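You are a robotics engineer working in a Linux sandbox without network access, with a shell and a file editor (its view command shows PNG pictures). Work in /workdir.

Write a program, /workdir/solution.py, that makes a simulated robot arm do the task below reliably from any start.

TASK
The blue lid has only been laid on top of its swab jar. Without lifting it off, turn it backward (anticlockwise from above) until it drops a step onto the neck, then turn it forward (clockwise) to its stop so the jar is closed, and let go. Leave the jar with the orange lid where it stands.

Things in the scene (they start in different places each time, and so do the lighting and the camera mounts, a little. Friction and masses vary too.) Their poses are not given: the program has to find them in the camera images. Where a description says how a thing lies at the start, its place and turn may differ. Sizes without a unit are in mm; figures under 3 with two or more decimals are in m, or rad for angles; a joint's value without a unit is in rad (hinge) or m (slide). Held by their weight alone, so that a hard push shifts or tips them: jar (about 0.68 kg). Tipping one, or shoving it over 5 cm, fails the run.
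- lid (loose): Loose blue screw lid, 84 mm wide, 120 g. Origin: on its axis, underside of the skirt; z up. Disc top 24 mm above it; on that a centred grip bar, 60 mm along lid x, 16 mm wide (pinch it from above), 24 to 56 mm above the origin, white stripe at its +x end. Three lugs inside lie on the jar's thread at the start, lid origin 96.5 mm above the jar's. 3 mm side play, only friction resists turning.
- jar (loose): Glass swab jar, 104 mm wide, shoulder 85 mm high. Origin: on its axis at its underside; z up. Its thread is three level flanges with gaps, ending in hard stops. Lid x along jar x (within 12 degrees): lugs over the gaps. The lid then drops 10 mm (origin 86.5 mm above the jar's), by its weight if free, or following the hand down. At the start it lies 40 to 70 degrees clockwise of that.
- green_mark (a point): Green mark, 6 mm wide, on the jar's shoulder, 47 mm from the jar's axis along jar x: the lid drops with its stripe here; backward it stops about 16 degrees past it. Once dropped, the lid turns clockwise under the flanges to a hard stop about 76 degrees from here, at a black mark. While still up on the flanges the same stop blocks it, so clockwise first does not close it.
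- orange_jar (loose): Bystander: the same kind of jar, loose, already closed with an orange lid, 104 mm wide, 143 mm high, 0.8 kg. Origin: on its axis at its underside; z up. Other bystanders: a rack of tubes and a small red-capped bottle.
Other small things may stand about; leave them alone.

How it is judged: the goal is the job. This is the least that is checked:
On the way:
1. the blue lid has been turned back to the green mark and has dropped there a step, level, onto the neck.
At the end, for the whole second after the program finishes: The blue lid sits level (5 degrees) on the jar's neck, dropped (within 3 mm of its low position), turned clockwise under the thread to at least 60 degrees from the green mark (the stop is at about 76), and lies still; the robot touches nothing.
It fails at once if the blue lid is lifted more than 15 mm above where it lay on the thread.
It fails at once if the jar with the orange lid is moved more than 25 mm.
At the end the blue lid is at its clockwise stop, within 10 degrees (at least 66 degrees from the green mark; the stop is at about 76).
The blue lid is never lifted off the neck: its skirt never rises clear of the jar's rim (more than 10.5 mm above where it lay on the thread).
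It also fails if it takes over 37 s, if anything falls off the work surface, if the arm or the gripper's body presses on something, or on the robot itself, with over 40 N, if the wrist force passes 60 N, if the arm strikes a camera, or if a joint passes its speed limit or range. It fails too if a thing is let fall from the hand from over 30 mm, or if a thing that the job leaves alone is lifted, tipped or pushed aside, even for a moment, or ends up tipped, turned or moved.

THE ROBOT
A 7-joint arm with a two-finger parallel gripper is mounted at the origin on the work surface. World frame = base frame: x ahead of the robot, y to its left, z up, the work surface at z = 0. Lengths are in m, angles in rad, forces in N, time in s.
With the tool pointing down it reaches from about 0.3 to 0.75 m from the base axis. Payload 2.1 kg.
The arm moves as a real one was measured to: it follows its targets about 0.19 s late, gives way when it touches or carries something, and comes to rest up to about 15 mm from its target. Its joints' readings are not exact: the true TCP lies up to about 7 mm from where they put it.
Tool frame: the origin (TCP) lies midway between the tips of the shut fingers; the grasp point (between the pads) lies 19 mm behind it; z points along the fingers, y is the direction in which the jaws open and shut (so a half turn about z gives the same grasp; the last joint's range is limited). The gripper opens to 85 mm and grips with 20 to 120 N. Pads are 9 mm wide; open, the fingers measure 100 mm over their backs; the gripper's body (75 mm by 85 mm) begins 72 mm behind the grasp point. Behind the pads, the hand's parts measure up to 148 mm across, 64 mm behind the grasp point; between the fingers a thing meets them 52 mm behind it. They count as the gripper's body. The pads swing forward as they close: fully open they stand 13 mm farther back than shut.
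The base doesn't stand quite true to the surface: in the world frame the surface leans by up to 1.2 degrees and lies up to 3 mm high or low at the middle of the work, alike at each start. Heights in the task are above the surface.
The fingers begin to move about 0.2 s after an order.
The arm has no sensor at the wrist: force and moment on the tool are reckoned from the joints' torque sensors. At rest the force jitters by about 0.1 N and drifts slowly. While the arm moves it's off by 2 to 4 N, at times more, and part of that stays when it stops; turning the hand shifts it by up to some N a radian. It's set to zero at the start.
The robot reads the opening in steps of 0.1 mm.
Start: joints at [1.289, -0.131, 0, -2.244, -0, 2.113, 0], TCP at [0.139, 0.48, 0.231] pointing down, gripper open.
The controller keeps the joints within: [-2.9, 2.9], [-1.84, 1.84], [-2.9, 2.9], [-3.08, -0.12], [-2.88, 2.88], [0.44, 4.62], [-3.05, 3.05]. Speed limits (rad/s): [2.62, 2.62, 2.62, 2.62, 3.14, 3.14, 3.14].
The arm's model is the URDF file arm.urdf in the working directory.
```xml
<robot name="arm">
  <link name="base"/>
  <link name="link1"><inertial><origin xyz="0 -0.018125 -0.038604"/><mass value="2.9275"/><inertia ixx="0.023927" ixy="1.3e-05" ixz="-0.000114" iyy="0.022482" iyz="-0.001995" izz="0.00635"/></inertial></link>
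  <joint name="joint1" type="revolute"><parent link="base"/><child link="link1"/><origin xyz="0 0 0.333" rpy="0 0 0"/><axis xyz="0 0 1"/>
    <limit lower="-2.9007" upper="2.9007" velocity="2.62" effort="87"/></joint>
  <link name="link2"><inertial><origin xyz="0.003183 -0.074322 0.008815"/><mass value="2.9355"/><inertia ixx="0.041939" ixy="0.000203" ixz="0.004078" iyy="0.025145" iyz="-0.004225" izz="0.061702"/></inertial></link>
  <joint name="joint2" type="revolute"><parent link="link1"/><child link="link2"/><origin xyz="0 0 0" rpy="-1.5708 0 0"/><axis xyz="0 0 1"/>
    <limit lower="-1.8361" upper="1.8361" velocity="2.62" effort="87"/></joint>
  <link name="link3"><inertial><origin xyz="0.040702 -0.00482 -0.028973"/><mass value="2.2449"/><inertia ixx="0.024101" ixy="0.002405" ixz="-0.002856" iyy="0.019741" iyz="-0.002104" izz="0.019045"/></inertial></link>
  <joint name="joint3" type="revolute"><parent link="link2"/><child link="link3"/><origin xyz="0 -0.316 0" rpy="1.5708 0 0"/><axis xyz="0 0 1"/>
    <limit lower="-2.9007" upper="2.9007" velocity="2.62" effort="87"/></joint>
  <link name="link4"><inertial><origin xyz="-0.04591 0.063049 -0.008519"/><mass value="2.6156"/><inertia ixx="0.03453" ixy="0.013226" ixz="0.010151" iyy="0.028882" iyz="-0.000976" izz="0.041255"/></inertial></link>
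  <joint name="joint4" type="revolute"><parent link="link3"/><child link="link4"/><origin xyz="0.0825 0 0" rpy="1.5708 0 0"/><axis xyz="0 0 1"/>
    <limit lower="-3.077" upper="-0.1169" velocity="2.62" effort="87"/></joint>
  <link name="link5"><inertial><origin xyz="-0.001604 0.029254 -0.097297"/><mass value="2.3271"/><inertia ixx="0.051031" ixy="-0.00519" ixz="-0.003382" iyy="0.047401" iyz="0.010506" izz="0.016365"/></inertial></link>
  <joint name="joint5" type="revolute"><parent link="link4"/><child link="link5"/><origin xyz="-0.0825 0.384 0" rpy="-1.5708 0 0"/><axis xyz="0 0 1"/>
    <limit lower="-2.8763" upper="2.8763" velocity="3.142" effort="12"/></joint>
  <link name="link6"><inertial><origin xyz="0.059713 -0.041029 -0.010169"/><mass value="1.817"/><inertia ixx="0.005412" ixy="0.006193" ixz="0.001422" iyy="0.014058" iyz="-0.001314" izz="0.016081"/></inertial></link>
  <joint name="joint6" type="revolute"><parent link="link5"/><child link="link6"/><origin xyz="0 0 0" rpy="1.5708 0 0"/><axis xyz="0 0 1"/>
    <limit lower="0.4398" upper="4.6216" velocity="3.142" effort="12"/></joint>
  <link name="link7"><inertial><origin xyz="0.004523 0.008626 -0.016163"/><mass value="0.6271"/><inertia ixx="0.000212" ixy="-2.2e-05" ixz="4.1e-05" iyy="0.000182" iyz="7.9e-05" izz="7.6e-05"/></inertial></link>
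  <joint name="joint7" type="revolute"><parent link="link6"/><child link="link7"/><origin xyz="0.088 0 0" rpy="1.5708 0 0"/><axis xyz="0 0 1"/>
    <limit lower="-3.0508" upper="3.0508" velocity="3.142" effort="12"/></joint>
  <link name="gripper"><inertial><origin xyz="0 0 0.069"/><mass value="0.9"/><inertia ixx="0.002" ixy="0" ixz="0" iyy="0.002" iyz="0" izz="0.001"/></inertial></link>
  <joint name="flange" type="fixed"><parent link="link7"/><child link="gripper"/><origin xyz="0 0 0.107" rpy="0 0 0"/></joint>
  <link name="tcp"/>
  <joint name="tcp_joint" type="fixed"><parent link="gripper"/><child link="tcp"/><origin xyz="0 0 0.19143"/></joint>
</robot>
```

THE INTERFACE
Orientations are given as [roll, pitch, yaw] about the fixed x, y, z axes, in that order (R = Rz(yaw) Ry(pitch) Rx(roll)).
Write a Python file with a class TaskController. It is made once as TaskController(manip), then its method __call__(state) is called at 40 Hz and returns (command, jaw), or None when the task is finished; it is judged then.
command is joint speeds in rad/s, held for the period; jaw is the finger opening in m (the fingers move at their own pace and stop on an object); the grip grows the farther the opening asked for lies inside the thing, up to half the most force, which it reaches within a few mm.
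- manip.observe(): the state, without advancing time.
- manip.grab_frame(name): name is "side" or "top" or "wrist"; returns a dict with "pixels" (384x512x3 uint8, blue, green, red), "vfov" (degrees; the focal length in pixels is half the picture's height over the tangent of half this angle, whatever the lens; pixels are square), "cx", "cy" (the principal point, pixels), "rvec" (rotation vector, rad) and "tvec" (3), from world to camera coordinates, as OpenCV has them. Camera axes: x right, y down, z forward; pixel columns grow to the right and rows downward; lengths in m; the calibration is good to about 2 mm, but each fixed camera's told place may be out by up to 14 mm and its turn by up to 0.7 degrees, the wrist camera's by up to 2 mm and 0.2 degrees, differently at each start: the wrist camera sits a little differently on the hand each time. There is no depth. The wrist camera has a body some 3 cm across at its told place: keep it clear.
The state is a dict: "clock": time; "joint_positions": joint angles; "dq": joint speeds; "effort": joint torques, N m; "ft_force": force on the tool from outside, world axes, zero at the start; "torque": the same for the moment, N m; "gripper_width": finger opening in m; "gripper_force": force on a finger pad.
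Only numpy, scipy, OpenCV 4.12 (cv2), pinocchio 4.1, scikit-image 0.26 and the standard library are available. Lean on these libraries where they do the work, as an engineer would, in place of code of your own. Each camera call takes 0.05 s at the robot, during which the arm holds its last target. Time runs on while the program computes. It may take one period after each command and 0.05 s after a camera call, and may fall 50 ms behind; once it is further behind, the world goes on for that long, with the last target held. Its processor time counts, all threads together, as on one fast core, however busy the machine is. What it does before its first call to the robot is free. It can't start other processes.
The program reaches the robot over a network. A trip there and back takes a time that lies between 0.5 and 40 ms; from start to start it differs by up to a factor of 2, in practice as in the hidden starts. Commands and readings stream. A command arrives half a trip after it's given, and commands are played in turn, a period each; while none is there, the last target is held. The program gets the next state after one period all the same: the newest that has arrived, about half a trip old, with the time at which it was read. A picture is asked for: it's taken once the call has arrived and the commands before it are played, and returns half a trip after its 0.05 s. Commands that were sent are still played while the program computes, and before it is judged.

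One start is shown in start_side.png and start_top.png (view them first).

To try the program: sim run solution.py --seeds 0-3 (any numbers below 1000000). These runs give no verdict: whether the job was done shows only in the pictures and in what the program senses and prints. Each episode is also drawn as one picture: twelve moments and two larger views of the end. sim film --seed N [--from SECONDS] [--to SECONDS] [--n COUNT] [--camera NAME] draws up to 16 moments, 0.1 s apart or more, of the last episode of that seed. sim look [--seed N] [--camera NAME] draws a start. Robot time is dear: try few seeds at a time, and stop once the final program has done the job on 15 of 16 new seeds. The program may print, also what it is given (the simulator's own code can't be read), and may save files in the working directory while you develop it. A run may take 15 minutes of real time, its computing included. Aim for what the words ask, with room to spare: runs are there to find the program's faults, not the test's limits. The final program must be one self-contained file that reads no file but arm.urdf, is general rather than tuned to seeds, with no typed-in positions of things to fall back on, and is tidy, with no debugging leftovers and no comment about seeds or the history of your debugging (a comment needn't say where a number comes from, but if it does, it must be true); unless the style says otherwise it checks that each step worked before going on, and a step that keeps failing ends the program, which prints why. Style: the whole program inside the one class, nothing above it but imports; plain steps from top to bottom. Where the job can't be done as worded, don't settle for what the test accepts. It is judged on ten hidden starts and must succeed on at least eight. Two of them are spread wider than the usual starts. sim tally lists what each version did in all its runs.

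View /workdir/start_side.png

View /workdir/start_top.png

```bash
cd /workdir; ls -la; sim --help; sim run --help; sim look --help; sim film --help; nproc; python -V
```

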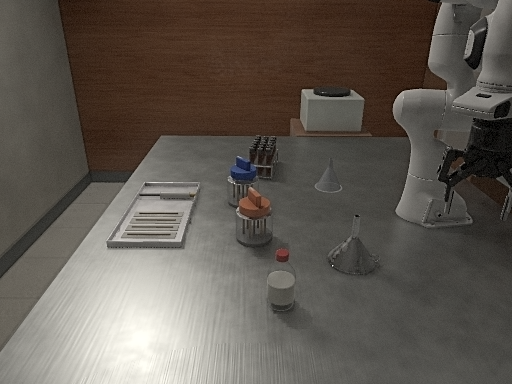

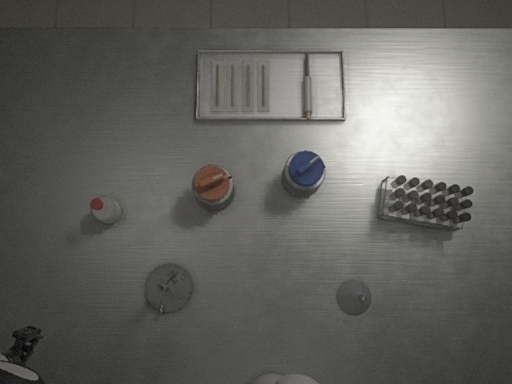

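```text
total 516
drwxr-xr-x  3 agent agent   4096 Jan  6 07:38 .
drwxr-xr-x 23 root  root    4096 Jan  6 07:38 ..
-rw-r--r--  1 agent agent   3549 Jan  1  1970 arm.urdf
drwxr-xr-x  2 agent agent   4096 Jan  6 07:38 pics
-rw-r--r--  1 agent agent 269849 Jan  1  1970 start_side.png
-rw-r--r--  1 agent agent 239549 Jan  1  1970 start_top.png
usage: sim [-h] {run,look,film,tally} ...

positional arguments:
  {run,look,film,tally}

options:
  -h, --help            show this help message and exit
usage: sim run [-h] [--seeds SEEDS] [--film] program

positional arguments:
  program

options:
  -h, --help     show this help message and exit
  --seeds SEEDS
  --film
usage: sim look [-h] [--seed SEED] [--camera CAMERA]

options:
  -h, --help       show this help message and exit
  --seed SEED
  --camera CAMERA
usage: sim film [-h] [--seed SEED] [--from START] [--to STOP] [--n N]
                [--camera CAMERA]

options:
  -h, --help       show this help message and exit
  --seed SEED
  --from START
  --to STOP
  --n N
  --camera CAMERA
4
Python 3.13.15
```

```bash
cd /workdir; sim look --seed 1 --camera wrist; sim look --seed 1 --camera top; sim look --seed 2 --camera top; sim look --seed 3; ls pics; sim tally
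```

```text
picture: /workdir/pics/look_1.png
picture: /workdir/pics/look_2.png
picture: /workdir/pics/look_3.png
picture: /workdir/pics/look_4.png
look_1.png
look_2.png
look_3.png
look_4.png
no runs yet
```

View /workdir/pics/look_1.png

View /workdir/pics/look_2.png

View /workdir/pics/look_3.png

View /workdir/pics/look_4.png

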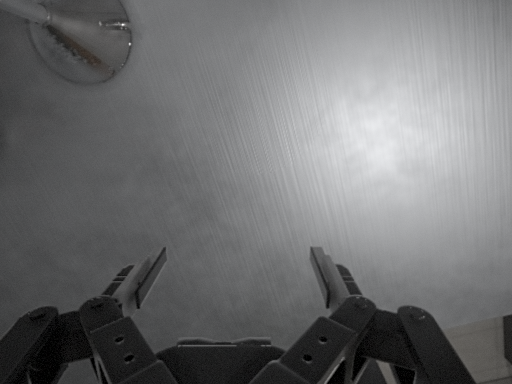

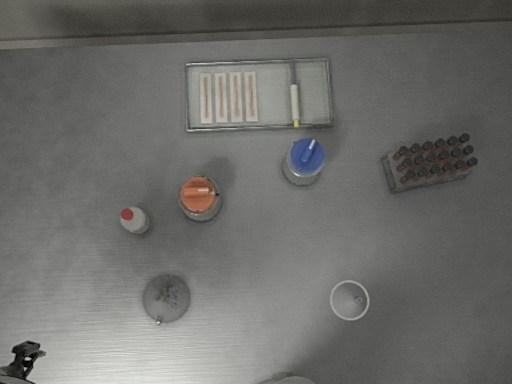

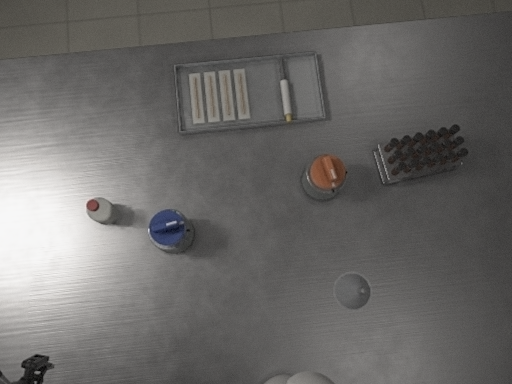

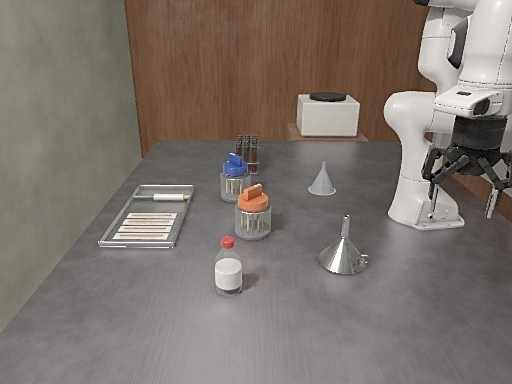

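```bash
cd /workdir; mkdir -p dev; cat > explore.py <<'E'
import numpy as np, cv2, pinocchio as pin, pickle, time
from scipy.spatial.transform import Rotation as Rot
class TaskController:
    def __init__(s, manip):
        s.m=manip; s.model=pin.buildModelFromUrdf('arm.urdf'); s.data=s.model.createData(); s.f=s.model.getFrameId('tcp')
        s.log=[]; s.frames=[]; s.gen=s.run(); s.jaw=0.085; s.qt=None
    def __call__(s,st):
        s.st=st
        if s.qt is None: s.qt=np.array(st['joint_positions'])
        q=next(s.gen,None)
        if q is None:
            pickle.dump((s.log,s.frames),open('dev/ex_%d.pkl'%(time.time()),'wb')); return None
        v=(q-s.qt)*40; s.qt=q.copy(); s.log.append((dict(st),q.copy()))
        return v,s.jaw
    def fk(s,q):
        pin.framesForwardKinematics(s.model,s.data,np.array(q)); return s.data.oMf[s.f].copy()
    def ik(s,p,yaw,q):
        T=pin.SE3(Rot.from_euler('xyz',[np.pi,0,yaw]).as_matrix(),np.array(p)); q=q.copy()
        for i in range(50):
            M=s.fk(q); e=np.r_[T.translation-M.translation,pin.log3(T.rotation@M.rotation.T)]
            J=pin.computeFrameJacobian(s.model,s.data,q,s.f,pin.LOCAL_WORLD_ALIGNED); J[:,2]=0
            q+=np.linalg.pinv(J)@e*0.7
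        return q
    def move(s,q,T):
        q0=s.qt.copy(); n=int(T*40)
        for i in range(1,n+1):
            u=i/n; yield q0+(q-q0)*(10*u**3-15*u**4+6*u**5)
    def wait(s,T):
        for i in range(int(T*40)): yield s.qt
    def grab(s,n):
        f=s.m.grab_frame(n); s.frames.append((n,f,s.m.observe(),s.qt.copy())); return f
    def run(s):
        f=s.grab('top'); s.grab('side'); w=s.grab('wrist')
        h=cv2.cvtColor(f['pixels'],cv2.COLOR_BGR2HSV); m=cv2.inRange(h,(100,100,30),(130,255,255))
        n,l,stt,c=cv2.connectedComponentsWithStats(m); k=1+np.argmax(stt[1:,4]); u,v=c[k]
        R=cv2.Rodrigues(np.array(f['rvec']))[0]; C=-R.T@np.array(f['tvec']); fo=192/np.tan(np.radians(f['vfov'])/2)
        d=R.T@np.array([(u-f['cx'])/fo,(v-f['cy'])/fo,1]); P=C+d*(0.125-C[2])/d[2]; print(P,C)
        M=s.fk(s.qt); print(M); yaw=np.arctan2(P[1],P[0])
        yield from s.move(s.ik([*M.translation[:2],.28],1.289,s.qt),.6)
        for z,dy,T in [(.26,0,2),(.21,0,1),(.18,0,.8),(.18,1.2,1.5),(.18,-1.2,2.5)]:
            yield from s.move(s.ik([P[0],P[1],z],yaw+dy,s.qt),T)
            yield from s.wait(.7); s.grab('wrist')
E
sim run explore.py --seeds 1-2; ls dev
```

```text
seed 1: ran (13.62 s)
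  peaks (forces smoothed over 0.04 s; joint_speed as a share of its limit): {'wrist_N': 1.96, 'joint_speed': 0.57}
  printed:
    [ 0.59158183 -0.08479321  0.125     ] [0.26561131 0.07941529 1.21909288]
      R =
        0.278078     0.960558 -0.000506015
        0.960557    -0.278078  -0.00171887
     -0.00179178 -8.07768e-06    -0.999998
      p = 0.138765 0.479345 0.230468
seed 2: ran (13.61 s)
  peaks (forces smoothed over 0.04 s; joint_speed as a share of its limit): {'wrist_N': 0.98, 'joint_speed': 0.57}
  printed:
    [0.45906494 0.24416387 0.125     ] [0.28417642 0.0927387  1.23299688]
      R =
         0.27807     0.960561 -0.000499876
        0.960559    -0.278071  -0.00171325
     -0.00178468 -3.75559e-06    -0.999998
      p = 0.138763 0.479349  0.23047
seed 1 drawn, picture: /workdir/pics/film_2_1.png
seed 2 drawn, picture: /workdir/pics/film_2_2.png
2 run
ex_1799221148.pkl
```

```bash
cd /workdir; ls -la dev; cat > dev/v.py <<'E'
import pickle,sys,glob,numpy as np,cv2,pinocchio as pin
np.set_printoptions(precision=4,suppress=True,linewidth=150)
model=pin.buildModelFromUrdf('arm.urdf'); data=model.createData(); fid=model.getFrameId('tcp')
def fk(q):
    pin.framesForwardKinematics(model,data,np.array(q)); return data.oMf[fid].copy()
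for fn in glob.glob('dev/ex_*.pkl'):
    log,fr=pickle.load(open(fn,'rb'))
    for n,f,st,qt in fr:
        R=cv2.Rodrigues(np.array(f['rvec']))[0]; C=-R.T@np.array(f['tvec']); M=fk(st['joint_positions'])
        print(n,st['clock'],f['vfov'],f['cx'],f['cy'],C,list(f.keys()))
        if n=='wrist':
            print('  rel',M.rotation.T@(C-M.translation),np.degrees(pin.rpy.matrixToRpy(M.rotation.T@R.T)),'err',(M.translation-fk(qt).translation)*1e3,st['joint_positions']-qt,st['ft_force'],st['torque'])
    ims=[f['pixels'] for n,f,_,_ in fr[2:]]
    cv2.imwrite('dev/a.png',np.vstack([np.hstack(ims[:3]),np.hstack(ims[3:])]))
    print(log[0][0])
E
python dev/v.py
```

View /workdir/dev/a.png

View /workdir/pics/film_2_1.png

```text
total 4856
drwxr-xr-x 2 agent agent    4096 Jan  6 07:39 .
drwxr-xr-x 4 agent agent    4096 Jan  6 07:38 ..
-rw-r--r-- 1 agent agent 4963164 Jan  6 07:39 ex_1799221148.pkl
top 0.05 44.50394891673793 243.85047880397298 197.7825127234199 [0.2842 0.0927 1.233 ] ['pixels', 'vfov', 'cx', 'cy', 'rvec', 'tvec']
side 0.1 52.44160839704137 255.53994527876884 191.56135933832954 [0.5302 1.1174 0.5792] ['pixels', 'vfov', 'cx', 'cy', 'rvec', 'tvec']
wrist 0.15 66.40733360995745 255.8160576659033 194.6947275230333 [0.1069 0.4012 0.4022] ['pixels', 'vfov', 'cx', 'cy', 'rvec', 'tvec']
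  rel [-0.0843 -0.0089 -0.1716] [-17.1172  -0.0313 -89.97  ] err [ 0.0003 -0.0032 -0.0007] [ 0. -0. -0. -0.  0. -0.  0.] [-0.0349 -0.007  -0.0012] [ 0.0025  0.0008 -0.0106]
wrist 3.5083 66.40733360995745 255.8160576659033 194.6947275230333 [0.3758 0.209  0.4308] ['pixels', 'vfov', 'cx', 'cy', 'rvec', 'tvec']
  rel [-0.0843 -0.0089 -0.1716] [-17.1171  -0.0312 -89.9708] err [-6.7847 -4.2997 -1.8104] [ 0.013  -0.0118 -0.0145 -0.0152  0.     -0.0095  0.    ] [-0.4221 -1.4321  0.4513] [ 0.0574 -0.0479 -0.0827]
wrist 5.2583 66.40733360995745 255.8160576659033 194.6947275230333 [0.3808 0.2118 0.3823] ['pixels', 'vfov', 'cx', 'cy', 'rvec', 'tvec']
  rel [-0.0843 -0.0089 -0.1716] [-17.1167  -0.0313 -89.9698] err [-2.2295 -1.9633 -0.63  ] [ 0.013   0.0048 -0.0145  0.0078  0.     -0.0192 -0.    ] [ 0.4281 -0.6213  1.467 ] [-0.0388 -0.0485  0.01  ]
wrist 6.8083 66.40733360995745 255.8160576659033 194.6947275230333 [0.3805 0.2117 0.3525] ['pixels', 'vfov', 'cx', 'cy', 'rvec', 'tvec']
  rel [-0.0843 -0.0089 -0.1716] [-17.1171  -0.0312 -89.9698] err [-2.3648 -2.1108 -0.3519] [ 0.013   0.0033 -0.0145  0.0068  0.     -0.0193 -0.    ] [-0.5173 -1.3806  0.4184] [ 0.0712 -0.0509 -0.0854]
wrist 9.0583 66.40733360995745 255.8160576659033 194.6947275230333 [0.4586 0.1591 0.3518] ['pixels', 'vfov', 'cx', 'cy', 'rvec', 'tvec']
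  rel [-0.0843 -0.0089 -0.1716] [-17.1164  -0.0304 -89.9681] err [-2.6057 -1.5648 -0.3364] [ 0.013   0.0033 -0.0133  0.0068  0.     -0.0192  0.0157] [ 0.5794 -0.2433 -0.1208] [-0.0026  0.0255 -0.0184]
wrist 12.3083 66.40733360995745 255.8160576659033 194.6947275230333 [0.4002 0.305  0.3516] ['pixels', 'vfov', 'cx', 'cy', 'rvec', 'tvec']
  rel [-0.0843 -0.0089 -0.1716] [-17.1175  -0.0309 -89.9716] err [-2.6093 -1.5695 -0.3423] [ 0.013   0.0033 -0.0133  0.0068  0.     -0.0192 -0.0093] [-2.8675 -1.4862  0.3051] [ 0.1117 -0.1858 -0.0698]
{'clock': 0.0, 'joint_positions': array([ 1.289 , -0.1318,  0.    , -2.2463, -0.    ,  2.1127,  0.    ]), 'dq': array([ 0.0013,  0.0007,  0.0013, -0.0018,  0.001 ,  0.0009,  0.0003]), 'effort': array([ -0.1571, -25.9971,  -0.3069,  23.588 ,   0.6959,   2.5233,   0.0777]), 'ft_force': array([0., 0., 0.]), 'torque': array([ 0.001 ,  0.0052, -0.0029]), 'gripper_force': 0.0, 'gripper_width': 0.08544600000000001}
```

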